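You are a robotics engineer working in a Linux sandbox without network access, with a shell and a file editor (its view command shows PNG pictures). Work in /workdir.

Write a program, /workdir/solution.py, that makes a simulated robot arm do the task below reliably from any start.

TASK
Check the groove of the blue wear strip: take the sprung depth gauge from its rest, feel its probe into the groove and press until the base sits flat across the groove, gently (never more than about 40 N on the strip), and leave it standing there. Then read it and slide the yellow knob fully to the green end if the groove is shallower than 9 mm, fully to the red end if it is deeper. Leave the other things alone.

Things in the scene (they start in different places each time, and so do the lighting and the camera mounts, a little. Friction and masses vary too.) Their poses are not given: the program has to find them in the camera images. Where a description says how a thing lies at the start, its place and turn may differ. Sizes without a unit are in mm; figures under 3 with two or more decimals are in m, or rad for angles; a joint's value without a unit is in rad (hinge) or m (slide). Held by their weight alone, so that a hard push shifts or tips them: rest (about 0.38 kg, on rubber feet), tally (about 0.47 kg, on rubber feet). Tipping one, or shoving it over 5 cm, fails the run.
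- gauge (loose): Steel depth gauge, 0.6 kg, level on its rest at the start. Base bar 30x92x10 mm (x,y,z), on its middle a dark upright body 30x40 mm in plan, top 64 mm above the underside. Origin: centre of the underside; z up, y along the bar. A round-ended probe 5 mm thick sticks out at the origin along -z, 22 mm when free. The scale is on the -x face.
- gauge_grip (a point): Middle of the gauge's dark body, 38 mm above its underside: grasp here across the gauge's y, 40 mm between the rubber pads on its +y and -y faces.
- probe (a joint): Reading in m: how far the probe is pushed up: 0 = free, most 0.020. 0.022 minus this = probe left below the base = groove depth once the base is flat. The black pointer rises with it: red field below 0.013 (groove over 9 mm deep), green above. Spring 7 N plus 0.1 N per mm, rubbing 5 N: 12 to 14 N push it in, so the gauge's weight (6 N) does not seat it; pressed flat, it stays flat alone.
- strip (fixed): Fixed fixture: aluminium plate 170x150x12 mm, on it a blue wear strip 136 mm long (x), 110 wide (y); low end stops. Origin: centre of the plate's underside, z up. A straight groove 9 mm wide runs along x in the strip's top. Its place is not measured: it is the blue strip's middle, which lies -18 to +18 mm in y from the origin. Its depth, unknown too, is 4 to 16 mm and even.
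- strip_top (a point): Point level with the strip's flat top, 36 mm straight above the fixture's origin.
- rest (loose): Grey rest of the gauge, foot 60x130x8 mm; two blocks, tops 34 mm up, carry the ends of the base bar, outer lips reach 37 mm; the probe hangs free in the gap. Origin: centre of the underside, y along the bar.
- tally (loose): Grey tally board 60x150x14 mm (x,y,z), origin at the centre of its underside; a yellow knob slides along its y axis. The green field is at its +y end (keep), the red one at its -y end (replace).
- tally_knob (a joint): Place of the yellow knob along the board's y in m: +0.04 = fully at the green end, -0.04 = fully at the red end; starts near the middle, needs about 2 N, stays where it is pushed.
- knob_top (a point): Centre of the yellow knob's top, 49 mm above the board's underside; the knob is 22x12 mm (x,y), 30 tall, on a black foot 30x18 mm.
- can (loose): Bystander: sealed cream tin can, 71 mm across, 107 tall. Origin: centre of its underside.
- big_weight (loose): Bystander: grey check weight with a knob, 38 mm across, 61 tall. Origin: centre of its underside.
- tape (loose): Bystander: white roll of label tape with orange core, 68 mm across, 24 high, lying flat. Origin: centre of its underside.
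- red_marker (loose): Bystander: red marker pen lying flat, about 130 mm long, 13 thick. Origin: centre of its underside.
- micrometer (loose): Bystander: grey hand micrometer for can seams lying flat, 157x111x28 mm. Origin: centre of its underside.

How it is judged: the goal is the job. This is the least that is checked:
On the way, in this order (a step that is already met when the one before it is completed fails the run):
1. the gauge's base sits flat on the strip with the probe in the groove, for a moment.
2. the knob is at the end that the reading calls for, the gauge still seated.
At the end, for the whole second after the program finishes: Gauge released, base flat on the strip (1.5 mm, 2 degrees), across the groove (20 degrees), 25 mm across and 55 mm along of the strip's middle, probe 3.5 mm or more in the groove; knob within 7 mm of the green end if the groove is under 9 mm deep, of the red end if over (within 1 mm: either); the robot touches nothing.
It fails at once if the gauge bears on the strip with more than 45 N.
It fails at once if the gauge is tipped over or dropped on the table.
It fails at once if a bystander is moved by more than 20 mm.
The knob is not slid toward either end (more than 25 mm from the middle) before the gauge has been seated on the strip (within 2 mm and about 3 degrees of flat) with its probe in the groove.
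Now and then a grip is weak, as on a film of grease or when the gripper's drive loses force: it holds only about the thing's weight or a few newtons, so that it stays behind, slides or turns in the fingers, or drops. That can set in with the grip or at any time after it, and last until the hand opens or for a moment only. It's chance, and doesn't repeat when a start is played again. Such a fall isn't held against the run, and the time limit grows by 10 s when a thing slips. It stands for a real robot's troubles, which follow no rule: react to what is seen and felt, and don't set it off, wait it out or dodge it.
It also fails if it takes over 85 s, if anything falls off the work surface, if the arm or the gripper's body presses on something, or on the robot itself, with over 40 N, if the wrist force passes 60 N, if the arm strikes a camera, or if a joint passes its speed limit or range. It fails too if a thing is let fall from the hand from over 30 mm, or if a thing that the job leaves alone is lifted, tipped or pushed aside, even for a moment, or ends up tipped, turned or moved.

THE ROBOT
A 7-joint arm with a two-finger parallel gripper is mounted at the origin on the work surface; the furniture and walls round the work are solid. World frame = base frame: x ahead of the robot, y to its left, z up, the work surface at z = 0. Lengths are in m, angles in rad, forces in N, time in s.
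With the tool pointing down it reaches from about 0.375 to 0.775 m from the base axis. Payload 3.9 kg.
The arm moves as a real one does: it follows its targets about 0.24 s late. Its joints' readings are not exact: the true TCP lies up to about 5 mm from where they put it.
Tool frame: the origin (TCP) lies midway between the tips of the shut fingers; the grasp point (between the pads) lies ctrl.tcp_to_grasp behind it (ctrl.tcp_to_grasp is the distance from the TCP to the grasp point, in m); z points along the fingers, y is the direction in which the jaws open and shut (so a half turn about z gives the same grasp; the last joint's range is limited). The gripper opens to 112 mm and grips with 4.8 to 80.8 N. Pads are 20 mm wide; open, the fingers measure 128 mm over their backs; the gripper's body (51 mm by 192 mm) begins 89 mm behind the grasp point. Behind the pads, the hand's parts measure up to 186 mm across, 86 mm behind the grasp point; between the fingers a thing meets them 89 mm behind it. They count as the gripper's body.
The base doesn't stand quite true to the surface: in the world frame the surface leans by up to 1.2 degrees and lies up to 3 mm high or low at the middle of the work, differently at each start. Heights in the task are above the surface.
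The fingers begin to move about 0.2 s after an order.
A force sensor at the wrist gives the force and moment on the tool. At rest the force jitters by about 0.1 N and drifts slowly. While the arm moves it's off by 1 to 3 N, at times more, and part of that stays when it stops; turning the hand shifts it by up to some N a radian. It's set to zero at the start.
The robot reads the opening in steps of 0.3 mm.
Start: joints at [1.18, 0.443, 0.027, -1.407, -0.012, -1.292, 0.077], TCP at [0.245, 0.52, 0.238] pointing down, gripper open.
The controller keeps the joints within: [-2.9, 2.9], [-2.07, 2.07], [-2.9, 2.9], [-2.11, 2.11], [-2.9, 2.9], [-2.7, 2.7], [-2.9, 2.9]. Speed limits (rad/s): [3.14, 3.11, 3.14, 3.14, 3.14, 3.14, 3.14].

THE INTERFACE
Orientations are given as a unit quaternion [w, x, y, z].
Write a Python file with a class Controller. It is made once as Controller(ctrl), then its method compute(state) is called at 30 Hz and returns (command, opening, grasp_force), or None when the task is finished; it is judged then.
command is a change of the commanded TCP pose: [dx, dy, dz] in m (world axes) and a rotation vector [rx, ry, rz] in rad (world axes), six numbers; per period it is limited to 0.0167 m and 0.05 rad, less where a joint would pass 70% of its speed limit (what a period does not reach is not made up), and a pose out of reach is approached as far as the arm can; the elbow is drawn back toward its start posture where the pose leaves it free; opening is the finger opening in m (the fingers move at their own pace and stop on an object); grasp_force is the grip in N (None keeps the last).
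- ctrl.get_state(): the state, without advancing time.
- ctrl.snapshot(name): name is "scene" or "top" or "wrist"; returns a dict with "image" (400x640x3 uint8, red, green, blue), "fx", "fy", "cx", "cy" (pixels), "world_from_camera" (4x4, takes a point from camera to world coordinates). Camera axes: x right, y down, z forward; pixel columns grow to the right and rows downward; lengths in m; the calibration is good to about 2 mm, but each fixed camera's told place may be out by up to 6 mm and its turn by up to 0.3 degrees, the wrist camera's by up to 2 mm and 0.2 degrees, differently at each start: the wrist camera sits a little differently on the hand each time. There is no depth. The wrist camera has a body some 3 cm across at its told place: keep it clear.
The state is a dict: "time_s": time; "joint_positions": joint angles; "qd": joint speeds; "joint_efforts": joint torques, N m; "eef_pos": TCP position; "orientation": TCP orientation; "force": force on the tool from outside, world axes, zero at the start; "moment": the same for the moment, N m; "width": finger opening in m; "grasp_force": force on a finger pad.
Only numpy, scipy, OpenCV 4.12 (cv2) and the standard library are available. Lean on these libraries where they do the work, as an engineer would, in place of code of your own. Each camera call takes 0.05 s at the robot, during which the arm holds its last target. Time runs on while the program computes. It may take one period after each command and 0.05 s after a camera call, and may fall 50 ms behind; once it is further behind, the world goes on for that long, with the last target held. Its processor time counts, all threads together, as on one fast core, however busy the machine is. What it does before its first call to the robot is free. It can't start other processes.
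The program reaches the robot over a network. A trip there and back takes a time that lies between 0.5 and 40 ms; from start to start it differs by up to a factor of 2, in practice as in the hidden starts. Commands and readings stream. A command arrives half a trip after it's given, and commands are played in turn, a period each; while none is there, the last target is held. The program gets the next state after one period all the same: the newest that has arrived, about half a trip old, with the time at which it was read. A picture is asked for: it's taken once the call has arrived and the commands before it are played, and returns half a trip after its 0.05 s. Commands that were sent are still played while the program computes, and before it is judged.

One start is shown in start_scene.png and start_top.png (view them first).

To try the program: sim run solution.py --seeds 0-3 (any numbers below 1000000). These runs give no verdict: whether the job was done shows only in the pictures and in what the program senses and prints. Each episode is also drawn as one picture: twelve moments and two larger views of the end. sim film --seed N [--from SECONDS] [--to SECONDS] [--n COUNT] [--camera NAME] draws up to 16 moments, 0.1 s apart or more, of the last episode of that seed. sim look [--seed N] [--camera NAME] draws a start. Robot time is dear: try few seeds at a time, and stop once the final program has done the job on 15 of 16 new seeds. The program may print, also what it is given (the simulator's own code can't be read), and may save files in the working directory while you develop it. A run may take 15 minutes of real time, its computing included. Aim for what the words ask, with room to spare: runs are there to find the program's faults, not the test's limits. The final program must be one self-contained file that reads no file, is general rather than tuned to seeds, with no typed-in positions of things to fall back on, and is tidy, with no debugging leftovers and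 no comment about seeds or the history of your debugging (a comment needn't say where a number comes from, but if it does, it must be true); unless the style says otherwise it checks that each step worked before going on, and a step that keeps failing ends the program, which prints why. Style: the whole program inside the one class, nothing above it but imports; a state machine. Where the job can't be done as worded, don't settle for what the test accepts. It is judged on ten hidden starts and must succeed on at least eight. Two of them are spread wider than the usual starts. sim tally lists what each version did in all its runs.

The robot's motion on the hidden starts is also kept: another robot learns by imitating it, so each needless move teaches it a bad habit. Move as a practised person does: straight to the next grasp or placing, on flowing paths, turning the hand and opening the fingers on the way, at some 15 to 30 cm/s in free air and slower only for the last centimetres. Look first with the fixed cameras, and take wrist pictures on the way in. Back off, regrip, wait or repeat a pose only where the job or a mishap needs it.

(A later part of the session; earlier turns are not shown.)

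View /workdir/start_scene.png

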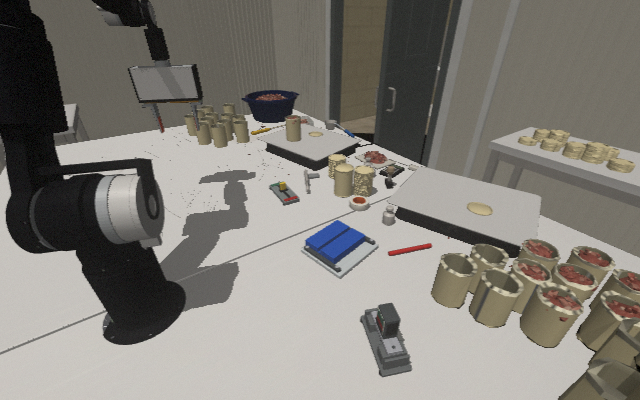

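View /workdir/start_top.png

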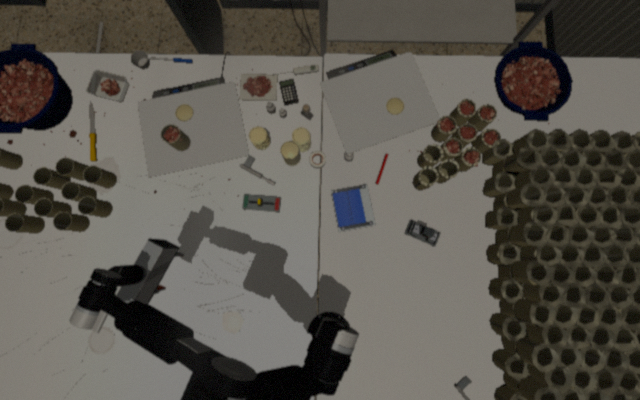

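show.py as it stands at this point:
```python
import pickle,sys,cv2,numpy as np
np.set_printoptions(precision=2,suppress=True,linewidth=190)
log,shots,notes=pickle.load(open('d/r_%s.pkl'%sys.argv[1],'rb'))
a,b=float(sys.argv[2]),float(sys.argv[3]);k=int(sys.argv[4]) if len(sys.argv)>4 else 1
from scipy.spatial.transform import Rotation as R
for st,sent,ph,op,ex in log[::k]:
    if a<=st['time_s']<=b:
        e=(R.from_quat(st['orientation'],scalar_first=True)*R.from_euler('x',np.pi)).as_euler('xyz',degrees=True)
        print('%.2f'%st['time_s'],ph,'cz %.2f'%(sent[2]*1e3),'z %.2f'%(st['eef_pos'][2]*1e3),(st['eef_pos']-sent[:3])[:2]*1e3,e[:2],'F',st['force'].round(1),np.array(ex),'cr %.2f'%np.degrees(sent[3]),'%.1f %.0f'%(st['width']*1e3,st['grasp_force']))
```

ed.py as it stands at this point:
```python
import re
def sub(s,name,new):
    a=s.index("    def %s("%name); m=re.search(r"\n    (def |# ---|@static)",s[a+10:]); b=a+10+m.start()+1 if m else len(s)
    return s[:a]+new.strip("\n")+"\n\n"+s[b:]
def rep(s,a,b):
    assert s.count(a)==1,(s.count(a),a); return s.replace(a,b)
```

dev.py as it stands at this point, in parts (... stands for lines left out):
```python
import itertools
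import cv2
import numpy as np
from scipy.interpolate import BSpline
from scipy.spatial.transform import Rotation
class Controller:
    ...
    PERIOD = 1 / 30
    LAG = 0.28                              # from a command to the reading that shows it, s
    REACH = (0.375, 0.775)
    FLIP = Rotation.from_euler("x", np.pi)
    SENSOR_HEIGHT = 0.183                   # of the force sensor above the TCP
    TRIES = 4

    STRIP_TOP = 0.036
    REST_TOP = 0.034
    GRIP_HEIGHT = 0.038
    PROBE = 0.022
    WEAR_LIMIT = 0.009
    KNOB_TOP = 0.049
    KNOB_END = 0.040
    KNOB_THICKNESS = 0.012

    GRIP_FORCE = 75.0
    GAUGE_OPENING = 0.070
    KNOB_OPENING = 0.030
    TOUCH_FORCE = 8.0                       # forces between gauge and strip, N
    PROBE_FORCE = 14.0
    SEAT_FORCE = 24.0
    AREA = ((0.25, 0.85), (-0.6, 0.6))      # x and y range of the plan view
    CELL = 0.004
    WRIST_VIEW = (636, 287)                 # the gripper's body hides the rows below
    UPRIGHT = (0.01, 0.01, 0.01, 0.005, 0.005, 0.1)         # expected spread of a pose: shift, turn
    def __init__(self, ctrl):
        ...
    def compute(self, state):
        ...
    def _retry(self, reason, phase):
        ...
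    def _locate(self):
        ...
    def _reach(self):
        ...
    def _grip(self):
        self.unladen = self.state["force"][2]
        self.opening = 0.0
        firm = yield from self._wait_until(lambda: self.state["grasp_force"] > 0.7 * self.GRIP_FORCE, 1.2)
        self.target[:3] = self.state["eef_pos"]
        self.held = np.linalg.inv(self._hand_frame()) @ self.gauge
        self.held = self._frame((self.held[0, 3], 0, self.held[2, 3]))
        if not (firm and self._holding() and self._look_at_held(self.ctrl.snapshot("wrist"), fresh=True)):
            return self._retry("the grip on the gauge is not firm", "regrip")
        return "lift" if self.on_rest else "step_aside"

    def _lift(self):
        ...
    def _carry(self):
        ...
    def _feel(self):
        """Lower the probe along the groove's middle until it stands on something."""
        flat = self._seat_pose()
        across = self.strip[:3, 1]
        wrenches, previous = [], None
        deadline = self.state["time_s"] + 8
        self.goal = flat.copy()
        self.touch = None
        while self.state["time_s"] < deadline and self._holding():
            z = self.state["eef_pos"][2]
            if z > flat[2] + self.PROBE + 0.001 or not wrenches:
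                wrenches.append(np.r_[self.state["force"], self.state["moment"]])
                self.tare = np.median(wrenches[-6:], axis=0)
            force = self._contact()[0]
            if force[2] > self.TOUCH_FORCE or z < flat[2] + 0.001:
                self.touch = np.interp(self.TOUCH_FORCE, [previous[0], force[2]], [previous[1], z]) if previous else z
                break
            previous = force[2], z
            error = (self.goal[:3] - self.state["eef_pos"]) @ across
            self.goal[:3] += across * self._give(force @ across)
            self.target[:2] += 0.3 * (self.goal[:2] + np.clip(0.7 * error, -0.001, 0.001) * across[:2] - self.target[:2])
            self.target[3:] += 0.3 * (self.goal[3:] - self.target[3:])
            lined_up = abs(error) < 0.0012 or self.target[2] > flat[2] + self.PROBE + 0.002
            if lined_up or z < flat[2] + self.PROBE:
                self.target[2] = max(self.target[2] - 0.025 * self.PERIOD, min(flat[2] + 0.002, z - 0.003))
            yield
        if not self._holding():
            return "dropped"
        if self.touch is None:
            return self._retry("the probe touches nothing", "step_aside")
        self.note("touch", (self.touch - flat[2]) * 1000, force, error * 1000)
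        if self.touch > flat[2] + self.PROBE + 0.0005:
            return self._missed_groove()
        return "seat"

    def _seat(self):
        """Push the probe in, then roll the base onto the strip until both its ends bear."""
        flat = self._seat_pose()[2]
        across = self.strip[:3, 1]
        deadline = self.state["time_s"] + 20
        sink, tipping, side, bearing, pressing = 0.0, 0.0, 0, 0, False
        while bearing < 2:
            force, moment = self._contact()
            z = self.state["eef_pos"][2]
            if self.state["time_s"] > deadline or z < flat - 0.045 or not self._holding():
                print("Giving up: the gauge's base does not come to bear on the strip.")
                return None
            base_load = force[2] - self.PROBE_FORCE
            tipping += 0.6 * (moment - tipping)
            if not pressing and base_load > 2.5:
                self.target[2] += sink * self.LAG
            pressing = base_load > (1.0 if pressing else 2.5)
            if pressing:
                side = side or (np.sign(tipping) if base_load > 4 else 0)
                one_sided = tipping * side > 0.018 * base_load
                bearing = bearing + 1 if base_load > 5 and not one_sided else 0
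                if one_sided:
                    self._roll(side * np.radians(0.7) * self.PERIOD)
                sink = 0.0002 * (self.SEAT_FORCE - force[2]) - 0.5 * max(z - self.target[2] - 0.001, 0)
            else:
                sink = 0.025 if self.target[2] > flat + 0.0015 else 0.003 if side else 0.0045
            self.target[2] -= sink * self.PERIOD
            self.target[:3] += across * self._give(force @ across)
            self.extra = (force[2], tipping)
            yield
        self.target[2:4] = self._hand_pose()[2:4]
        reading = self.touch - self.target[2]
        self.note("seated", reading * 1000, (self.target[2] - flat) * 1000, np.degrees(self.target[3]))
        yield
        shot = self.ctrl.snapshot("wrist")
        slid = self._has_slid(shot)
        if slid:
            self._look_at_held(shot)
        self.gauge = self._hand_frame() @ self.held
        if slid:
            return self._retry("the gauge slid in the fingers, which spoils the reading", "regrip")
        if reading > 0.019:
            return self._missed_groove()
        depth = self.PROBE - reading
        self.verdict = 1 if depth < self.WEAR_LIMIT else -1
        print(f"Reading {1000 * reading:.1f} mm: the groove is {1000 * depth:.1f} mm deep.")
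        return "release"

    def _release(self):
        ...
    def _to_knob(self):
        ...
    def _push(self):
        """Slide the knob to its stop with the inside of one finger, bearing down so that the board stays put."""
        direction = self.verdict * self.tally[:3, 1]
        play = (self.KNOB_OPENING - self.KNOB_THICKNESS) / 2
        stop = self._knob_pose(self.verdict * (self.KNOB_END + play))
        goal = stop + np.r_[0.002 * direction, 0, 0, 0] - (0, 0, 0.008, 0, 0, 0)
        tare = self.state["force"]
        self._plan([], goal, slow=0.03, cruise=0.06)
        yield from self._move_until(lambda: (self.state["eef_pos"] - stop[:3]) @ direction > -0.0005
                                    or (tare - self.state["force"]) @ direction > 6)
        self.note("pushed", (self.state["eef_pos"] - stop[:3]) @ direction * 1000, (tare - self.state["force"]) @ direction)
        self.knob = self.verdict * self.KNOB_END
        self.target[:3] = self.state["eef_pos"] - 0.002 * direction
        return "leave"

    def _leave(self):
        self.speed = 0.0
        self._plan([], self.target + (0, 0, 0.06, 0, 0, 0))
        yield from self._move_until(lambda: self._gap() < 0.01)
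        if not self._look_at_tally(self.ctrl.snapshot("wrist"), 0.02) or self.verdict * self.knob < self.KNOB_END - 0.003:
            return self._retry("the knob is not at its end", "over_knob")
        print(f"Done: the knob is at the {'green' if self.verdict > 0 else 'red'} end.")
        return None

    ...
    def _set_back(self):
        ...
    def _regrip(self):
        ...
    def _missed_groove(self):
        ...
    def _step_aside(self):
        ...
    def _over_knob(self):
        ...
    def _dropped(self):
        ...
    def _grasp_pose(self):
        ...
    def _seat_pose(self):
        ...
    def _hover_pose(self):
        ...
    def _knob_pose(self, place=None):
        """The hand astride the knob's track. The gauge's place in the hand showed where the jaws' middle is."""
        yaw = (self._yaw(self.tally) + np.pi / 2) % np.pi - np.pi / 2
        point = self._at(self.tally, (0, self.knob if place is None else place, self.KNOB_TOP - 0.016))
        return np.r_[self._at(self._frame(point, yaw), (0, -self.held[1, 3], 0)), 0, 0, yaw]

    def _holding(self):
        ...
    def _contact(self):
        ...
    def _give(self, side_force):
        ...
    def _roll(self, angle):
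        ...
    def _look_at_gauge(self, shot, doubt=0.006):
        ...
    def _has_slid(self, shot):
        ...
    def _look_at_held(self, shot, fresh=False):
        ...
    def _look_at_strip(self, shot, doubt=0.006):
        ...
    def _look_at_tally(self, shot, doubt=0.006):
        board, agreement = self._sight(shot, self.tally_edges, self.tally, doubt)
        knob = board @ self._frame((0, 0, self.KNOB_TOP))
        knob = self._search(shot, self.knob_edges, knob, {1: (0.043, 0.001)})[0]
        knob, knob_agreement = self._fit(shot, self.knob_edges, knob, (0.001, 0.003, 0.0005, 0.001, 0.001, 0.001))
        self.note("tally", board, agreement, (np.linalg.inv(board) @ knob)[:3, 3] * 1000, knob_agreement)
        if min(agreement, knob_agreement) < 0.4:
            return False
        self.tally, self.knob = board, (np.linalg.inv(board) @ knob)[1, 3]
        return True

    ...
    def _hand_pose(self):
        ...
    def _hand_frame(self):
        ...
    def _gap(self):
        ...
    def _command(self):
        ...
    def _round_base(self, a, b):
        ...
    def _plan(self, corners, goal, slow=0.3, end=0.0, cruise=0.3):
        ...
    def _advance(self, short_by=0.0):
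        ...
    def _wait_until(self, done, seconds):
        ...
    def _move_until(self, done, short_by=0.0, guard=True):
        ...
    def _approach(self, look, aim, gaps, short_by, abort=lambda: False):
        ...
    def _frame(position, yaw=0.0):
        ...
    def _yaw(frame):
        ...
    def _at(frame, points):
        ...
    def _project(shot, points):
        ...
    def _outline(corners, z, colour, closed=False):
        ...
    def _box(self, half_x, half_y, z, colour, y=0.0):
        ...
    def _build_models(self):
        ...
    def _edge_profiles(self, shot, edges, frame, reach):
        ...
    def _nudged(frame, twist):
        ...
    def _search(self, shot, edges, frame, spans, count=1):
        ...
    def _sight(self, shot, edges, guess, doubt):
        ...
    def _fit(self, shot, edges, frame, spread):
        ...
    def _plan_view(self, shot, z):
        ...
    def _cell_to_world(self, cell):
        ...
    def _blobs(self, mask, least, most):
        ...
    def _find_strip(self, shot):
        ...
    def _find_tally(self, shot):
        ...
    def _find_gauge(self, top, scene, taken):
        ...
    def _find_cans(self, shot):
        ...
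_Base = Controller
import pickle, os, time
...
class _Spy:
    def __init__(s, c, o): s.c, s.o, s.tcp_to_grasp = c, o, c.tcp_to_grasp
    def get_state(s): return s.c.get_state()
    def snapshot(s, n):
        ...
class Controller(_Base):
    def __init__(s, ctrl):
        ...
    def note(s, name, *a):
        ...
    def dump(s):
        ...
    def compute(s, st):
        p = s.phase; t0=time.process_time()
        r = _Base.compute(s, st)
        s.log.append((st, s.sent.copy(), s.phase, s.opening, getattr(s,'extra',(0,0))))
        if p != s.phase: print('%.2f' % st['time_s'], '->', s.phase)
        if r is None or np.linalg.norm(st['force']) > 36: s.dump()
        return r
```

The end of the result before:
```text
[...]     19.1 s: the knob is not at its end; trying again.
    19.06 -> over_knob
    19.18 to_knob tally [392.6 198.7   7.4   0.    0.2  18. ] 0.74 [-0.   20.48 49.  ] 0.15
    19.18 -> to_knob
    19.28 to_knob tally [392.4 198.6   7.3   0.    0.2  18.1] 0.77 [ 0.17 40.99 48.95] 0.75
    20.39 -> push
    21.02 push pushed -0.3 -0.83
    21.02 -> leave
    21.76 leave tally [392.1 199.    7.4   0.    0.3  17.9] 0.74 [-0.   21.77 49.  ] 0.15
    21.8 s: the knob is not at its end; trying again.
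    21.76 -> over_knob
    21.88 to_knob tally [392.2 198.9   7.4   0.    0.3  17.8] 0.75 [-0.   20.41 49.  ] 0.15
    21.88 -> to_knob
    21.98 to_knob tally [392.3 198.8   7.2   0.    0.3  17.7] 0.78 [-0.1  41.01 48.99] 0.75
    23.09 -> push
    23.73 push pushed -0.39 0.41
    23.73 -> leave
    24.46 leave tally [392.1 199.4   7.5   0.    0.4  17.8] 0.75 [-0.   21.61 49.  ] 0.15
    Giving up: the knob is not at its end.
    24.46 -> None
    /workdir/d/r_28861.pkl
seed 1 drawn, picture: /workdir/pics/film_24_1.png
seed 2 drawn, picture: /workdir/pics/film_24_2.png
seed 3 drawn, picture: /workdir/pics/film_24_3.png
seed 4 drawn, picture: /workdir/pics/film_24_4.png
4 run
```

```bash
cd /workdir; python3 show.py 83050 12.0 13.8 2 | cut -c1-100; echo; python3 show.py 33525 9.2 10.9 2; echo; python3 show.py 91238 7.6 9.1 2;echo; python3 show.py 28861 9.8 11 2; python3 show.py 28861 4.4 5.6 2
```

```text
12.03 to_knob cz 35.87 z 50.82 [0.62 0.46] [ 0.04 -0.24] F [ 0.3 -0.3 -1. ] [20.13 -0.05] cr 0.00 30
12.10 push cz 35.73 z 45.55 [0.29 1.95] [ 0.01 -0.17] F [-0.3 -0.4 -0.3] [20.13 -0.05] cr 0.00 30.1 
12.17 push cz 35.13 z 41.96 [1.14 5.88] [-0.01 -0.12] F [-0.1 -0.2 -0.5] [20.13 -0.05] cr 0.00 30.1 
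12.23 push cz 34.49 z 39.78 [2.4  9.52] [ 0.  -0.1] F [-0.2 -0.4 -0.1] [20.13 -0.05] cr 0.00 30.1 0
12.30 push cz 33.85 z 38.38 [ 3.58 12.42] [ 0.03 -0.09] F [-0.4  0.1  0.1] [20.13 -0.05] cr 0.00 30.
12.37 push cz 33.21 z 37.11 [ 4.31 14.23] [ 0.03 -0.07] F [-0.2  0.1 -0.4] [20.13 -0.05] cr 0.00 30.
12.43 push cz 32.57 z 35.45 [ 4.51 15.05] [-0.04 -0.01] F [-0.1  0.1 -0.5] [20.13 -0.05] cr 0.00 30.
12.50 push cz 31.93 z 33.55 [ 4.37 15.28] [-0.13  0.08] F [ 0.6 -0.3 -0.1] [20.13 -0.05] cr 0.00 30.
12.57 push cz 31.29 z 31.79 [ 4.65 15.8 ] [-0.16  0.1 ] F [1.  1.7 1.6] [20.13 -0.05] cr 0.00 30.1 1
12.63 push cz 30.65 z 30.90 [ 4.77 16.18] [-0.17  0.12] F [1.1 1.8 1.7] [20.13 -0.05] cr 0.00 30.1 1
12.70 push cz 30.01 z 30.75 [ 4.81 16.35] [-0.15  0.1 ] F [0.4 2.7 0.9] [20.13 -0.05] cr 0.00 30.1 1
12.77 push cz 29.40 z 30.73 [ 4.77 16.26] [-0.12  0.08] F [ 0.5  1.6 -0.6] [20.13 -0.05] cr 0.00 30.
12.83 push cz 29.08 z 30.66 [ 4.3  14.55] [-0.09  0.04] F [ 0.2  1.4 -0.2] [20.13 -0.05] cr 0.00 30.
12.90 push cz 28.76 z 30.57 [ 3.92 12.91] [-0.05  0.  ] F [0.9 2.3 1.1] [20.13 -0.05] cr 0.00 30.1 1
12.97 push cz 28.44 z 30.45 [ 3.5  11.53] [-0.03 -0.02] F [0.7 2.1 1.8] [20.13 -0.05] cr 0.00 30.1 1
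13.03 push cz 28.12 z 30.22 [ 3.27 10.59] [-0.01 -0.04] F [0.1 2.  2.1] [20.13 -0.05] cr 0.00 30.1 1
13.10 push cz 27.87 z 29.92 [3.04 9.61] [ 0.01 -0.06] F [-0.   1.8  1.7] [20.13 -0.05] cr 0.00 30.1 
13.17 push cz 27.87 z 29.58 [2.37 7.37] [ 0.02 -0.07] F [0.1 2.  1.8] [20.13 -0.05] cr 0.00 30.1 1
13.23 push cz 27.87 z 29.24 [1.72 5.3 ] [ 0.02 -0.08] F [-0.   1.3  1.8] [20.13 -0.05] cr 0.00 30.1 
13.30 push cz 27.87 z 28.97 [1.17 3.6 ] [ 0.01 -0.08] F [-0.2  1.3  1.6] [20.13 -0.05] cr 0.00 30.1 
13.37 push cz 27.87 z 28.80 [0.77 2.4 ] [ 0.01 -0.08] F [0.5 1.5 2.1] [20.13 -0.05] cr 0.00 30.1 1
13.43 leave cz 31.40 z 28.68 [-0.76 -2.25] [ 0.01 -0.07] F [0.5 1.6 1.8] [20.13 -0.05] cr 0.00 30.1 
13.50 leave cz 37.62 z 28.62 [-0.92 -2.75] [ 0.   -0.07] F [0.2 1.7 1.4] [20.13 -0.05] cr 0.00 30.1 
13.57 leave cz 47.40 z 28.71 [-0.91 -2.75] [ 0.01 -0.07] F [-0.2  1.  -2. ] [20.13 -0.05] cr 0.00 30
13.63 leave cz 60.46 z 29.59 [-1.05 -2.75] [ 0.02 -0.07] F [ 1.3  1.3 -2.4] [20.13 -0.05] cr 0.00 30
13.70 leave cz 72.03 z 32.60 [-2.44 -3.1 ] [-0.1   0.12] F [-0.4  0.8 -2.6] [20.13 -0.05] cr 0.00 30
13.77 leave cz 80.75 z 39.03 [-2.61 -2.78] [-0.11  0.23] F [-1.1 -1.4  0. ] [20.13 -0.05] cr 0.00 30

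9.24 seat cz 63.04 z 66.14 [0.34 0.43] [ 0.01 -0.09] F [-3.2  1.1  8.1] [13.48  0.01] cr 0.00 39.7 75
9.31 seat cz 62.74 z 65.84 [0.33 0.43] [ 0.01 -0.09] F [-3.3  1.2  7.9] [13.35 -0.02] cr 0.00 39.7 75
9.38 seat cz 62.44 z 65.54 [0.33 0.43] [ 0.01 -0.09] F [-3.6  0.7  8. ] [13.46  0.05] cr 0.00 39.7 75
9.44 seat cz 62.14 z 65.24 [0.32 0.44] [ 0.01 -0.09] F [-3.8  1.4  9.7] [15.17 -0.02] cr 0.00 39.7 75
9.51 seat cz 63.37 z 65.16 [0.33 0.43] [ 0.01 -0.08] F [-4.8  1.9 15. ] [20.4  -0.16] cr -0.05 39.7 75
9.57 seat cz 63.39 z 65.09 [0.35 0.42] [ 0.   -0.07] F [-5.9  2.6 19.6] [25.08 -0.34] cr -0.09 39.7 75
9.64 seat cz 63.45 z 65.05 [0.41 0.4 ] [-0.01 -0.07] F [-6.8  2.4 21.6] [27.04 -0.43] cr -0.14 39.7 75
9.71 seat cz 63.49 z 65.04 [0.61 0.28] [-0.05 -0.08] F [-4.1  2.4 19.6] [25.06 -0.41] cr -0.19 39.7 75
9.78 seat cz 63.52 z 65.02 [0.7  0.24] [-0.08 -0.09] F [-4.4  2.2 19.6] [25.05 -0.38] cr -0.23 39.7 75
9.84 seat cz 63.55 z 65.00 [0.76 0.21] [-0.12 -0.09] F [-4.7  2.  19.5] [24.97 -0.36] cr -0.28 39.7 75
9.91 seat cz 63.57 z 64.99 [0.82 0.19] [-0.16 -0.1 ] F [-5.3  1.8 19. ] [24.45 -0.33] cr -0.33 39.7 75
9.97 seat cz 63.59 z 64.98 [0.88 0.17] [-0.2 -0.1] F [-5.8  1.8 18.8] [24.19 -0.31] cr -0.37 39.7 75
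10.04 seat cz 63.61 z 64.98 [0.93 0.15] [-0.24 -0.1 ] F [-6.2  1.5 19.3] [24.68 -0.22] cr -0.42 39.7 75
10.11 seat cz 63.63 z 64.97 [1.03 0.14] [-0.28 -0.12] F [-5.3  1.3 18.6] [24.06 -0.13] cr -0.42 39.7 75
10.18 release cz 64.96 z 64.96 [1.15 0.08] [-0.32 -0.13] F [-3.3  1.3 16.5] [24.06 -0.13] cr -0.30 39.7 75
10.32 release cz 64.96 z 64.95 [1.29 0.06] [-0.38 -0.14] F [-4.1  0.3 18.8] [24.06 -0.13] cr -0.30 39.7 75
10.38 release cz 64.96 z 64.93 [1.32 0.05] [-0.37 -0.13] F [-5.6  0.8 23. ] [24.06 -0.13] cr -0.30 39.7 75
10.45 release cz 64.96 z 64.91 [1.36 0.04] [-0.37 -0.12] F [-6.9  1.3 27. ] [24.06 -0.13] cr -0.30 39.7 75
10.52 release cz 64.96 z 64.50 [1.17 0.06] [-0.37 -0.1 ] F [-1.7 -0.6 -1.2] [24.06 -0.13] cr -0.30 41.8 0
10.58 release cz 67.62 z 64.16 [0.63 0.11] [-0.36 -0.04] F [0.2 0.3 0.5] [24.06 -0.13] cr -0.30 48.5 0
10.65 release cz 73.85 z 63.94 [0.36 0.11] [-0.36 -0.01] F [-0.3  0.1 -0.3] [24.06 -0.13] cr -0.30 56.3 0
10.72 release cz 83.62 z 63.88 [0.38 0.1 ] [-0.37 -0.  ] F [-0.3  0.   0.1] [24.06 -0.13] cr -0.30 64.4 0
10.78 release cz 96.96 z 64.38 [0.22 0.02] [-0.38  0.01] F [ 0.5  1.  -0.7] [24.06 -0.13] cr -0.30 68.6 0
10.85 release cz 112.50 z 67.13 [-2.09 -0.38] [-0.45  0.27] F [-1.   1.  -0.2] [24.06 -0.13] cr -0.30 69.5 0

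7.62 carry cz 93.11 z 113.38 [ 0.68 -1.35] [ 0.01 -0.15] F [ 0.  -0.7 -5.8] [0 0] cr -0.00 39.7 75
7.68 carry cz 89.63 z 107.49 [-0.22 -0.76] [-0.02 -0.04] F [-0.2 -0.8 -6.1] [0 0] cr -0.00 39.7 75
7.75 carry cz 86.89 z 102.98 [-0.27 -0.41] [-0.02 -0.04] F [-0.1 -0.2 -6.8] [0 0] cr -0.00 39.7 75
7.82 feel cz 85.23 z 99.09 [-0.09 -0.11] [-0.01 -0.07] F [-0.7 -0.3 -5.5] [0 0] cr -0.00 39.7 75
7.88 feel cz 83.56 z 95.46 [0.05 0.4 ] [-0.01 -0.08] F [-0.5 -0.9 -5.8] [0 0] cr -0.00 39.7 75
7.95 feel cz 81.89 z 92.25 [0.09 1.01] [ 0.   -0.07] F [-0.7 -0.4 -6. ] [0 0] cr -0.00 39.7 75
8.02 feel cz 80.23 z 89.58 [0.18 1.46] [-0.01 -0.07] F [-0.  -0.3 -5.6] [0 0] cr -0.00 39.7 75
8.08 feel cz 79.39 z 87.34 [0.3  1.88] [-0.02 -0.08] F [-0.3  0.2 -5.4] [0 0] cr -0.00 39.7 75
8.15 feel cz 79.39 z 85.35 [0.38 2.39] [-0.01 -0.09] F [ 0.  -0.5 -5.5] [0 0] cr -0.00 39.7 75
8.22 feel cz 79.39 z 83.56 [0.38 2.79] [-0.01 -0.08] F [-0.3 -0.2 -6. ] [0 0] cr -0.00 39.7 75
8.28 feel cz 79.39 z 82.19 [0.31 3.12] [-0.01 -0.07] F [-0.4 -0.1 -6. ] [0 0] cr -0.00 39.7 75
8.35 feel cz 79.39 z 81.31 [0.28 3.09] [-0.   -0.07] F [-0.1  0.3 -6. ] [0 0] cr -0.00 39.7 75
8.42 feel cz 79.39 z 80.83 [0.29 2.49] [-0.01 -0.08] F [ 0.2 -0.3 -6. ] [0 0] cr -0.00 39.7 75
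8.48 feel cz 77.73 z 80.56 [0.26 1.64] [-0.01 -0.08] F [ 0.4 -0.4 -5.9] [0 0] cr -0.00 39.7 75
8.55 feel cz 76.06 z 80.39 [0.21 0.79] [-0.01 -0.09] F [ 0.1 -0.1 -6. ] [0 0] cr -0.00 39.7 75
8.62 feel cz 74.39 z 80.08 [0.21 0.15] [-0.01 -0.1 ] F [-0.2 -0.5 -6.1] [0 0] cr -0.00 39.7 75
8.68 feel cz 72.73 z 79.36 [ 0.23 -0.23] [-0.   -0.11] F [ 0.1 -0.1 -5.7] [0 0] cr -0.00 39.7 75
8.75 feel cz 71.06 z 78.23 [ 0.2  -0.33] [-0.   -0.11] F [ 0.3 -0.2 -6.2] [0 0] cr -0.00 39.7 75
8.82 feel cz 69.39 z 76.83 [ 0.17 -0.24] [-0.   -0.09] F [ 0.2 -0.6 -5.8] [0 0] cr -0.00 39.7 75
8.88 feel cz 67.73 z 75.30 [ 0.17 -0.04] [-0.   -0.08] F [-0.1 -0.  -5.8] [0 0] cr -0.00 39.7 75
8.95 feel cz 66.06 z 73.70 [0.18 0.18] [-0.   -0.08] F [-0.4 -0.1 -6.2] [0 0] cr -0.00 39.7 75
9.02 feel cz 64.39 z 72.08 [0.21 0.34] [-0.   -0.07] F [-0.6 -0.1 -4.9] [0 0] cr -0.00 39.7 75
9.08 seat cz 62.73 z 71.15 [0.4  0.28] [-0.01 -0.08] F [-2.3  0.8  6.4] [12.22  0.04] cr -0.00 39.7 75

9.81 seat cz 57.02 z 60.40 [0.71 0.88] [ 0.02 -0.15] F [-2.1  1.9  8. ] [13.97  0.09] cr 0.00 39.7 75
9.88 seat cz 56.72 z 60.11 [0.71 0.88] [ 0.02 -0.15] F [-2.6  2.1  8.1] [14.12  0.08] cr 0.00 39.7 75
9.94 seat cz 56.42 z 59.81 [0.71 0.88] [ 0.02 -0.15] F [-2.4  2.2  8.2] [14.16  0.06] cr 0.00 39.7 75
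10.01 seat cz 57.51 z 59.57 [0.73 0.89] [ 0.02 -0.15] F [-2.8  2.7 11.7] [17.72 -0.01] cr 0.00 39.7 75
10.07 seat cz 57.48 z 59.55 [0.73 0.88] [ 0.02 -0.14] F [-3.1  2.9 13. ] [18.95 -0.1 ] cr -0.02 39.7 75
10.14 seat cz 57.45 z 59.54 [0.72 0.86] [ 0.01 -0.14] F [-3.1  3.  13.3] [19.34 -0.16] cr -0.07 39.7 75
10.21 seat cz 57.42 z 59.54 [0.73 0.84] [ 0.01 -0.14] F [-3.3  3.  13.5] [19.45 -0.15] cr -0.12 39.7 75
10.28 seat cz 57.40 z 59.54 [0.74 0.81] [ 0.01 -0.14] F [-3.6  3.4 13.2] [19.14 -0.15] cr -0.16 39.7 75
10.34 seat cz 57.36 z 59.56 [0.86 0.65] [-0.01 -0.16] F [-2.1  2.5 11.1] [17.08 -0.07] cr -0.21 39.7 75
10.41 seat cz 57.29 z 59.56 [1.   0.52] [-0.03 -0.19] F [-2.2  3.   9.8] [15.79 -0.03] cr -0.23 39.7 75
10.47 seat cz 57.22 z 59.57 [1.05 0.45] [-0.04 -0.2 ] F [-1.9  3.4  9.3] [15.28  0.04] cr -0.23 39.7 75
10.54 seat cz 57.02 z 59.58 [1.09 0.35] [-0.06 -0.21] F [-1.5  2.9  8.1] [14.11  0.04] cr -0.23 39.7 75
10.61 seat cz 56.82 z 59.60 [1.22 0.09] [-0.09 -0.23] F [-1.3  2.9  6.8] [12.83  0.07] cr -0.23 39.7 75
10.68 seat cz 56.62 z 59.55 [1.27 0.  ] [-0.11 -0.24] F [-1.   3.   8.7] [14.68  0.08] cr -0.23 39.7 75
10.74 seat cz 57.43 z 59.48 [ 1.28 -0.04] [-0.12 -0.23] F [-1.2  4.3 13.7] [19.65 -0.01] cr -0.23 39.7 75
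10.81 seat cz 59.49 z 59.49 [ 1.29 -0.08] [-0.12 -0.23] F [-1.2  4.4 13.4] [19.67 -0.  ] cr -0.12 39.7 75
10.95 release cz 59.49 z 59.49 [ 1.29 -0.1 ] [-0.12 -0.23] F [-1.2  4.7 13.4] [19.67 -0.  ] cr -0.12 39.7 75
4.43 reach cz 62.65 z 69.50 [0.47 0.42] [ 0.08 -0.17] F [ 0.6 -0.2 -0.4] [0 0] cr 0.00 70.1 0
4.50 reach cz 62.66 z 66.93 [0.83 1.08] [ 0.18 -0.17] F [ 0.5  0.7 -0.6] [0 0] cr 0.00 70.1 0
4.57 grip cz 62.66 z 65.51 [0.78 0.96] [ 0.15 -0.16] F [ 0.2  1.1 -0.4] [0 0] cr 0.00 70.1 0
4.63 grip cz 62.66 z 64.59 [0.61 0.69] [ 0.1  -0.13] F [0.6 0.5 0.1] [0 0] cr 0.00 70.1 0
4.70 grip cz 62.66 z 63.73 [0.37 0.61] [ 0.07 -0.08] F [0.4 0.4 0. ] [0 0] cr 0.00 70.1 0
4.77 grip cz 62.66 z 62.94 [0.1  0.61] [ 0.05 -0.01] F [0.5 0.1 0.4] [0 0] cr 0.00 69.8 0
4.83 grip cz 62.66 z 62.19 [-0.19  0.65] [0.03 0.06] F [0.6 0.6 0.6] [0 0] cr 0.00 65.0 0
4.90 grip cz 62.66 z 61.48 [-0.48  0.7 ] [0.02 0.14] F [ 0.6  0.6 -0. ] [0 0] cr 0.00 57.5 0
4.97 grip cz 62.66 z 60.80 [-0.77  0.76] [0.   0.22] F [-0.1  0.7 -0. ] [0 0] cr 0.00 49.4 0
5.03 grip cz 62.66 z 60.56 [-0.9   0.81] [0.   0.25] F [ 0.1  0.7 -0.4] [0 0] cr 0.00 40.9 0
5.17 lift cz 63.34 z 61.10 [-0.05  0.39] [0.03 0.2 ] F [ 0.1  0.9 -6.1] [0 0] cr 0.00 39.7 75
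5.24 lift cz 69.57 z 61.66 [0.29 0.21] [0.03 0.12] F [ 0.6  0.5 -6.1] [0 0] cr 0.00 39.7 75
5.31 lift cz 79.34 z 62.17 [0.4  0.08] [0.02 0.05] F [ 0.3  0.4 -5.9] [0 0] cr 0.00 39.7 75
5.38 lift cz 92.41 z 63.45 [ 0.64 -0.17] [-0.02 -0.06] F [-1.   1.2 -6.6] [0 0] cr 0.00 39.7 75
5.44 lift cz 103.98 z 66.47 [ 0.76 -0.42] [-0.06 -0.18] F [ 0.5 -0.3 -7. ] [0 0] cr 0.00 39.7 75
5.59 carry cz 113.68 z 82.24 [-2.24  1.58] [0.04 0.21] F [ 0.4  1.6 -5.6] [0 0] cr 0.00 39.7 75
```

```bash
cd /workdir; python3 - <<'E'
from ed import *
s=open('head.part').read()
s=rep(s,'''        knob = board @ self._frame((0, 0, self.KNOB_TOP))
        knob = self._search(shot, self.knob_edges, knob, {1: (0.043, 0.001)})[0]
        knob, knob_agreement = self._fit(shot, self.knob_edges, knob, (0.001, 0.003, 0.0005, 0.001, 0.001, 0.001))
''','''        fits = []
        for place in (-0.028, 0, 0.028):
            knob = board @ self._frame((0, place, self.KNOB_TOP))
            knob = self._search(shot, self.knob_edges, knob, {1: (0.015, 0.001)})[0]
            fits.append(self._fit(shot, self.knob_edges, knob, (1e-3, 3e-3, 5e-4, 1e-3, 1e-3, 1e-3)))
        knob, knob_agreement = max(fits, key=lambda fit: fit[1])
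''')
s=rep(s,"self.KNOB_TOP - 0.016","self.KNOB_TOP - 0.011")
s=rep(s,"goal = stop + np.r_[0.002 * direction, 0, 0, 0] - (0, 0, 0.008, 0, 0, 0)","goal = stop + np.r_[0.0015 * direction - (0, 0, 0.013), 0, 0, 0]")
s=rep(s,"@ direction > -0.0005","@ direction > -0.0008")
s=rep(s,'''        self.target[:3] = self.state["eef_pos"] - 0.002 * direction
''','''        self.target[:3] = self.state["eef_pos"]
''')
s=rep(s,'''        self._plan([], self.target + (0, 0, 0.06, 0, 0, 0))
''','''        free = self.target[:3] - 0.007 * self.verdict * self.tally[:3, 1]
        self._plan([free], np.r_[free + (0, 0, 0.06), self.target[3:]])
''')
s=rep(s,'''        self.note("seated", reading * 1000, (self.target[2] - flat) * 1000, np.degrees(self.target[3]))
        yield
''','''        self.note("seated", reading * 1000, (self.target[2] - flat) * 1000, np.degrees(self.target[3]))
        self.target[2] += 0.0005
        if reading < self.DEEPEST_READING:
            self.opening = self.GAUGE_OPENING
        yield
''')
s=rep(s,"if reading > 0.019:","if reading >= self.DEEPEST_READING:")
s=s.replace("DEEPEST_READING","HIGHEST_READING")
s=rep(s,"    WEAR_LIMIT = 0.009\n","    HIGHEST_READING = 0.019                 # above this the probe stands beside the groove\n    WEAR_LIMIT = 0.009\n")
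s=rep(s,"np.clip(0.7 * error, -0.001, 0.001)","np.clip(0.7 * error, -0.0015, 0.0015)")
open('head.part','w').write(s)
s=open('hook.part').read()
s=rep(s,"if p != s.phase: print('%.2f' % st['time_s'], '->', s.phase)","pass")
open('hook.part','w').write(s)
E
cat head.part vis.part hook.part > dev.py; sim run dev.py --seeds 5-12 | grep -v "drawn\|slid? -\?0\.[0-5]"
```

```text
seed 5: ran (6.72 s, 0.05 s of it while the program computed)
  peaks (forces smoothed over 0.04 s; joint_speed as a share of its limit): {'wrist_N': 23.45, 'joint_speed': 0.28}
  printed:
    1.88 reach gauge [387.4 335.   38.9  -0.    0.1  -5.7] 0.69
    2.23 reach gauge [387.3 335.9  39.7  -0.    0.2  -5.4] 0.82
    3.48 grip held [ -0.4   0.1 -26.1   0.   -0.    0. ] 0.81
    3.59 lift weight -25.69
    3.6 s: the gauge does not come up with the hand; trying again.
    4.09 regrip gauge [388.  336.9  40.6   0.    0.2  -5.1] 0.46
    dropped
    /workdir/d/r_87196.pkl
seed 6: ran (15.4 s)
  peaks (forces smoothed over 0.04 s; joint_speed as a share of its limit): {'wrist_N': 19.9, 'joint_speed': 0.38}
  printed:
    1.97 reach gauge [604.9 329.3  41.   -0.1   0.    2.1] 0.74
    2.37 reach gauge [604.7 329.7  40.2  -0.2   0.2   2. ] 0.76
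    3.57 grip held [ -0.2  -0.2 -26.7  -0.    0.    0. ] 0.95
    4.04 lift weight 7.83
    6.51 carry strip [ 535.8 -140.5   35.     0.     0.    -3.3] 0.58
    7.01 carry strip [ 536.2 -139.1   36.9    0.     0.1   -3.2] 0.7
    8.42 feel touch 10.08 [-1.21  1.6  12.66] -0.3
    9.08 seat seated 7.99 2.1 -0.0
    Reading 8.0 mm: the groove is 14.0 mm deep.
    9.82 release left [ 1.3 -0.4  1.6 -0.   0.1  0. ] 0.67
    11.08 to_knob tally [ 378.6 -334.1    7.2    0.     0.    20.2] 0.7 [ 0.32  8.52 48.96] 0.95
    11.46 to_knob tally [ 378.8 -333.6    6.9    0.     0.1   20.3] 0.77 [ 0.2   8.55 48.98] 0.9
    13.32 push pushed -0.4 1.73
    14.03 leave tally [ 379.  -333.3    7.9    0.     0.1   20.5] 0.76 [ -0.04 -39.91  48.98] 0.85
    Done: the knob is at the red end.
    /workdir/d/r_15057.pkl
seed 7: ran (22.6 s, 0.05 s of it while the program computed)
  peaks (forces smoothed over 0.04 s; joint_speed as a share of its limit): {'wrist_N': 22.12, 'joint_speed': 0.31}
  printed:
    3.33 reach gauge [ 511.7 -222.7   31.2    0.1   -0.3   -0.7] 0.92
    3.77 reach gauge [ 512.8 -221.4   33.6    0.1   -0.3   -0.4] 0.93
    4.95 grip held [  1.1   1.2 -25.7   0.   -0.    0. ] 0.97
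    5.39 lift weight 7.76
    6.51 carry strip [542.9  39.   39.   -0.2   0.3  -7.1] 0.81
    7.05 carry strip [544.6  39.2  36.5   0.    0.   -7.4] 0.64
    8.53 feel touch 15.65 [-1.64  0.93 12.19] -0.34
    9.89 seat seated 14.99 0.66 0.01
    Reading 15.0 mm: the groove is 7.0 mm deep.
    10.63 release left [1.8 0.4 0.8 0.  0.1 0.4] 0.85
    12.15 to_knob tally [413.2 316.2   8.7   0.    0.1 -22.6] 0.77 [-0.27  2.61 49.03] 0.6
    12.49 to_knob tally [413.5 316.8   9.    0.1   0.1 -23.2] 0.74 [ 0.03  3.14 49.  ] 0.6
    14.13 push pushed -0.65 2.29
    14.83 leave tally [414.  316.8   9.5   0.1   0.1 -23.3] 0.68 [ -1.05 -45.57  49.16] 0.75
    14.8 s: the knob is not at its end; trying again.
    14.95 to_knob tally [414.8 316.4   9.4   0.1   0.2 -24.9] 0.68 [ -0.98 -45.99  49.15] 0.65
    15.79 to_knob tally [413.1 317.1   8.8   0.1   0.2 -22.6] 0.76 [-0.09 38.72 49.  ] 0.75
    18.07 push pushed -1.48 3.47
    18.77 leave tally [413.9 317.3 -10.3   0.1   0.2 -22.3] 0.23 [  0.   -20.09  49.  ] 0.35
    18.8 s: the knob is not at its end; trying again.
    18.88 to_knob tally [414.7 316.9  -8.8   0.1   0.1 -22.5] 0.28 [ -0.08 -21.79  49.01] 0.4
    18.99 to_knob tally [413.4 315.4 -11.7   0.1   0.2 -22.2] 0.24 [ -0.01 -21.22  49.01] 0.35
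    19.10 to_knob tally [414.9 316.4  -8.8   0.1   0.1 -22.4] 0.25 [  0.06 -19.05  48.99] 0.4
    19.2 s: the wrist camera does not find the knob; trying again.
    19.25 to_knob tally [415.  316.5  -8.6   0.1   0.2 -22.3] 0.25 [  0.04 -21.81  49.  ] 0.4
    19.36 to_knob tally [414.9 316.3  -8.9   0.1   0.1 -22.6] 0.23 [  0.02 -19.23  48.99] 0.35
    20.43 to_knob tally [409.4 319.8  -4.3   0.1   0.2 -20.9] 0.21 [  0.   -19.47  49.  ] 0.35
    20.6 s: the wrist camera does not find the knob; trying again.
    20.58 to_knob tally [415.4 314.3  -9.8   0.1   0.1 -22.4] 0.23 [ -0.06 -17.67  48.99] 0.4
    20.69 to_knob tally [416.1 315.2  -7.5   0.1   0.1 -22.7] 0.23 [  0.06 -20.75  49.  ] 0.35
    20.80 to_knob tally [415.7 314.6  -8.7   0.1   0.1 -22.4] 0.22 [  0.01 -20.54  49.  ] 0.35
    20.9 s: the wrist camera does not find the knob; trying again.
    20.94 to_knob tally [416.4 315.5  -7.2   0.1   0.1 -22.6] 0.22 [ -0.   -20.9   49.01] 0.35
    21.06 to_knob tally [410.2 320.6  -0.7   0.1   0.2 -21.1] 0.21 [  0.02 -19.69  49.01] 0.35
    21.17 to_knob tally [412.  318.2  12.5   0.1   0.2 -20.9] 0.28 [ -0.99 -14.56  49.11] 0.75
    Giving up: the wrist camera does not find the knob.
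    /workdir/d/r_98130.pkl
seed 8: stopped at 8.66 s: the force at the wrist passed 60 N (8.66 s, 0.06 s of it while the program computed)
  peaks (forces smoothed over 0.04 s; joint_speed as a share of its limit): {'wrist_N': 60.1, 'joint_speed': 0.28}
  printed:
    1.90 reach gauge [397.4 232.8  37.2  -0.1  -0.   -2.8] 0.73
    2.31 reach gauge [396.6 234.1  35.7  -0.4   0.1  -2.6] 0.81
    3.52 grip held [ -0.1   0.9 -26.8  -0.    0.    0. ] 0.92
    4.00 lift weight 7.32
    6.04 carry strip [543.  -83.   30.4   0.    0.    8.3] 0.65
    6.59 carry strip [542.9 -80.8  32.6  -0.   -0.    8.3] 0.58
    7.70 feel touch 17.15 [-1.83  1.13 12.82] 0.1
    /workdir/d/r_95519.pkl
    8.57 seat seated 12.83 4.31 0.01
seed 9: ran (16.43 s, 0.07 s of it while the program computed)
  peaks (forces smoothed over 0.04 s; joint_speed as a share of its limit): {'wrist_N': 28.63, 'joint_speed': 0.16}
  printed:
    2.17 reach gauge [546.7 194.3  29.6  -0.1   0.2  22.3] 0.82
    2.58 reach gauge [546.  195.7  29.5  -0.2   0.5  22.2] 0.86
    3.77 grip held [  1.   -0.6 -23.1  -0.    0.   -0. ] 0.92
    3.88 lift weight -25.87
    3.9 s: the gauge does not come up with the hand; trying again.
    4.34 regrip gauge [547.8 196.4  33.3  -0.3   0.5  22.1] 0.58
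    5.41 grip held [ -1.1  -0.7 -28.3  -0.    0.    0. ] 0.92
    5.81 lift weight 7.83
    6.74 carry strip [552.7 -24.7  38.    0.    0.1   8.3] 0.58
    7.28 carry strip [551.3 -24.4  33.4   0.    0.    8.2] 0.56
    8.62 feel touch 12.37 [-1.85  1.09 12.66] -0.16
    10.08 seat seated 13.87 -1.5 -0.01
    Reading 13.9 mm: the groove is 8.1 mm deep.
    10.82 release left [ 1.4 -0.4 -0.6 -0.1  0.   0.1] 0.71
    12.25 to_knob tally [ 482.5 -326.8    7.4    0.     0.   -29.3] 0.85 [ 0.   -3.13 48.97] 1.0
    12.62 to_knob tally [ 482.7 -325.8    5.6   -0.     0.1  -29.4] 0.77 [-0.04 -3.43 48.97] 0.9
    14.35 push pushed -0.5 1.81
    15.05 leave tally [ 484.1 -325.8    7.8   -0.1    0.2  -29.2] 0.73 [ 0.07 41.28 48.95] 0.8
    Done: the knob is at the green end.
    /workdir/d/r_3636.pkl
seed 10: ran (23.25 s, 0.06 s of it while the program computed)
  peaks (forces smoothed over 0.04 s; joint_speed as a share of its limit): {'wrist_N': 15.17, 'joint_speed': 0.26}
  printed:
    3.59 reach gauge [ 411.1 -331.7   31.1   -0.     0.2    0.1] 0.83
    4.06 reach gauge [ 412.2 -330.7   32.7   -0.     0.6    0.1] 0.78
    5.27 grip held [  1.6   1.7 -24.7   0.    0.    0. ] 0.91
    5.67 lift weight 6.78
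    7.03 carry strip [551.5 -32.2  36.   -0.1   0.3  -9.5] 0.76
    7.54 carry strip [553.  -32.4  33.4  -0.   -0.  -10. ] 0.66
    9.07 feel touch 14.09 [-1.59  1.03 11.88] -0.29
    11.14 seat seated 14.4 -0.32 -0.19
    Reading 14.4 mm: the groove is 7.6 mm deep.
    11.88 release left [ 3.3  0.3  2.1 -0.3  0.1 -0. ] 0.64
    13.38 to_knob tally [447.6 267.7   7.3  -0.    0.   -8.4] 0.78 [ 0.06 -8.6  48.99] 0.8
    13.75 to_knob tally [447.5 268.5   7.1   0.    0.1  -8.8] 0.81 [ 0.53 -7.89 48.95] 0.65
    15.59 push pushed -0.43 1.37
    16.29 leave tally [448.4 268.7   7.9   0.    0.1  -8.9] 0.75 [ -0.94 -45.86  49.15] 0.7
    16.3 s: the knob is not at its end; trying again.
    16.39 to_knob tally [448.6 268.6   8.1   0.1   0.2  -8.6] 0.75 [ -1.   -46.05  49.16] 0.55
    17.23 to_knob tally [447.1 268.6   6.7   0.1   0.2  -8. ] 0.79 [ 0.87 39.15 48.92] 0.55
    18.87 push pushed -0.71 0.58
    19.57 leave tally [447.6 269.8  10.    0.1   0.2  -7.7] 0.21 [ -1.07 -13.62  49.12] 0.65
    19.6 s: the knob is not at its end; trying again.
    19.67 to_knob tally [447.3 268.8   9.7   0.1   0.2  -7.7] 0.23 [ -0.94 -13.    49.11] 0.55
    19.77 to_knob tally [447.4 270.2   9.2   0.1   0.2  -7.9] 0.23 [ -0.95 -14.96  49.11] 0.65
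    19.88 to_knob tally [447.3 269.4   9.9   0.1   0.2  -8. ] 0.23 [ -1.03 -13.81  49.12] 0.85
    20.0 s: the wrist camera does not find the knob; trying again.
    20.01 to_knob tally [447.3 270.5   9.1   0.1   0.2  -8. ] 0.24 [ -0.91 -15.41  49.11] 0.55
    20.11 to_knob tally [447.5 269.7  10.2   0.1   0.2  -7.8] 0.2 [ -0.82 -14.34  49.1 ] 0.7
    21.15 to_knob tally [447.6 270.8   9.7   0.1   0.2  -7.9] 0.21 [ -0.88 -15.63  49.11] 0.7
    21.2 s: the wrist camera does not find the knob; trying again.
    21.28 to_knob tally [447.6 270.7   9.8   0.1   0.2  -7.9] 0.22 [ -0.63 -15.46  49.09] 0.75
    21.38 to_knob tally [447.5 271.5   9.2   0.1   0.2  -8. ] 0.24 [ -0.71 -16.31  49.1 ] 0.75
    21.49 to_knob tally [447.6 270.   10.    0.1   0.2  -7.9] 0.23 [ -0.71 -14.79  49.09] 0.65
    21.6 s: the wrist camera does not find the knob; trying again.
    21.62 to_knob tally [447.5 271.6   9.3   0.1   0.2  -8. ] 0.22 [ -0.8  -16.38  49.11] 0.75
    21.73 to_knob tally [447.5 269.5   9.9   0.1   0.2  -7.7] 0.25 [ -1.26 -14.33  49.14] 0.8
    21.83 to_knob tally [447.2 269.6   9.    0.1   0.2  -8. ] 0.24 [ -0.95 -14.76  49.11] 0.6
    Giving up: the wrist camera does not find the knob.
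    /workdir/d/r_18967.pkl
seed 11: ran (17.8 s)
  peaks (forces smoothed over 0.04 s; joint_speed as a share of its limit): {'wrist_N': 38.47, 'joint_speed': 0.4}
  printed:
    1.72 reach gauge [394.2 286.5  35.8  -0.1  -0.3   7.6] 0.75
    2.10 reach gauge [393.5 287.5  31.1  -0.3  -0.5   7.9] 0.77
    3.35 grip held [ -1.2  -0.4 -27.3  -0.   -0.   -0. ] 0.85
    3.50 lift weight -25.96
    3.5 s: the gauge does not come up with the hand; trying again.
    /workdir/d/r_76590.pkl
    4.00 regrip gauge [392.4 288.1  31.1  -0.5  -0.5   7.6] 0.63
    4.62 grip held [ -1.3  -0.4 -27.9  -0.   -0.   -0. ] 0.85
    5.07 lift weight 2.0
    5.1 s: the gauge does not come up with the hand; trying again.
    5.60 regrip gauge [392.7 288.4  30.6  -0.7  -0.5   7.6] 0.68
    6.84 grip held [ -0.1  -0.4 -26.8  -0.   -0.   -0. ] 0.82
    7.32 lift weight 7.76
    8.16 carry strip [438.7  83.6  36.7  -0.1   0.  -13.6] 0.78
    8.74 carry strip [437.   83.6  29.5  -0.   -0.  -13.4] 0.57
    10.03 feel touch 11.65 [-1.03  1.19 10.59] -0.39
    11.39 seat seated 11.87 -0.23 0.1
    Reading 11.9 mm: the groove is 10.1 mm deep.
    12.14 release left [ 0.9  0.4  0.9 -0.   0.  -0.8] 0.64
    13.39 to_knob tally [ 410.4 -162.    -0.4    0.     0.     6.9] 0.63 [ 0.56  9.1  48.96] 0.6
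    13.81 to_knob tally [ 411.  -159.1   -1.7    0.     0.1    6.9] 0.77 [ 0.28  8.88 48.97] 0.9
    15.72 push pushed -0.58 2.34
    16.42 leave tally [ 410.  -160.1    0.1   -0.     0.1    6.7] 0.62 [  0.08 -38.77  48.99] 0.8
    Done: the knob is at the red end.
seed 12: ran (15.22 s, 0.06 s of it while the program computed)
  peaks (forces smoothed over 0.04 s; joint_speed as a share of its limit): {'wrist_N': 25.96, 'joint_speed': 0.33}
  printed:
    3.16 reach gauge [ 553.5 -157.6   40.8   -0.1   -0.1    9. ] 0.69
    3.56 reach gauge [ 553.4 -156.8   39.6   -0.4    0.     9.3] 0.77
    4.76 grip held [  1.4   0.3 -24.8  -0.    0.   -0. ] 0.88
    5.19 lift weight 7.77
    6.27 carry strip [500.3  94.9  34.1   0.   -0.   -8.6] 0.61
    6.83 carry strip [501.3  94.4  36.7   0.    0.1  -9.1] 0.72
    8.03 feel touch 19.26 [-1.98  1.02 11.91] -0.44
    9.17 seat seated 16.58 2.68 0.0
    Reading 16.6 mm: the groove is 5.4 mm deep.
    9.90 release left [ 1.7  0.3  2.7 -0.2  0.  -0.1] 0.82
    11.07 to_knob tally [474.4 305.5   2.5  -0.    0.    6.2] 0.9 [ 0.35 -5.12 48.98] 0.85
    11.44 to_knob tally [475.1 306.1   3.1  -0.    0.1   6.1] 0.77 [ 0.1 -3.8 49. ] 0.75
    13.14 push pushed -0.55 1.01
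    13.84 leave tally [476.6 310.3   4.4  -0.    0.1   5.9] 0.73 [ 0.09 38.05 49.  ] 0.75
    Done: the knob is at the green end.
    /workdir/d/r_72267.pkl
8 run
```

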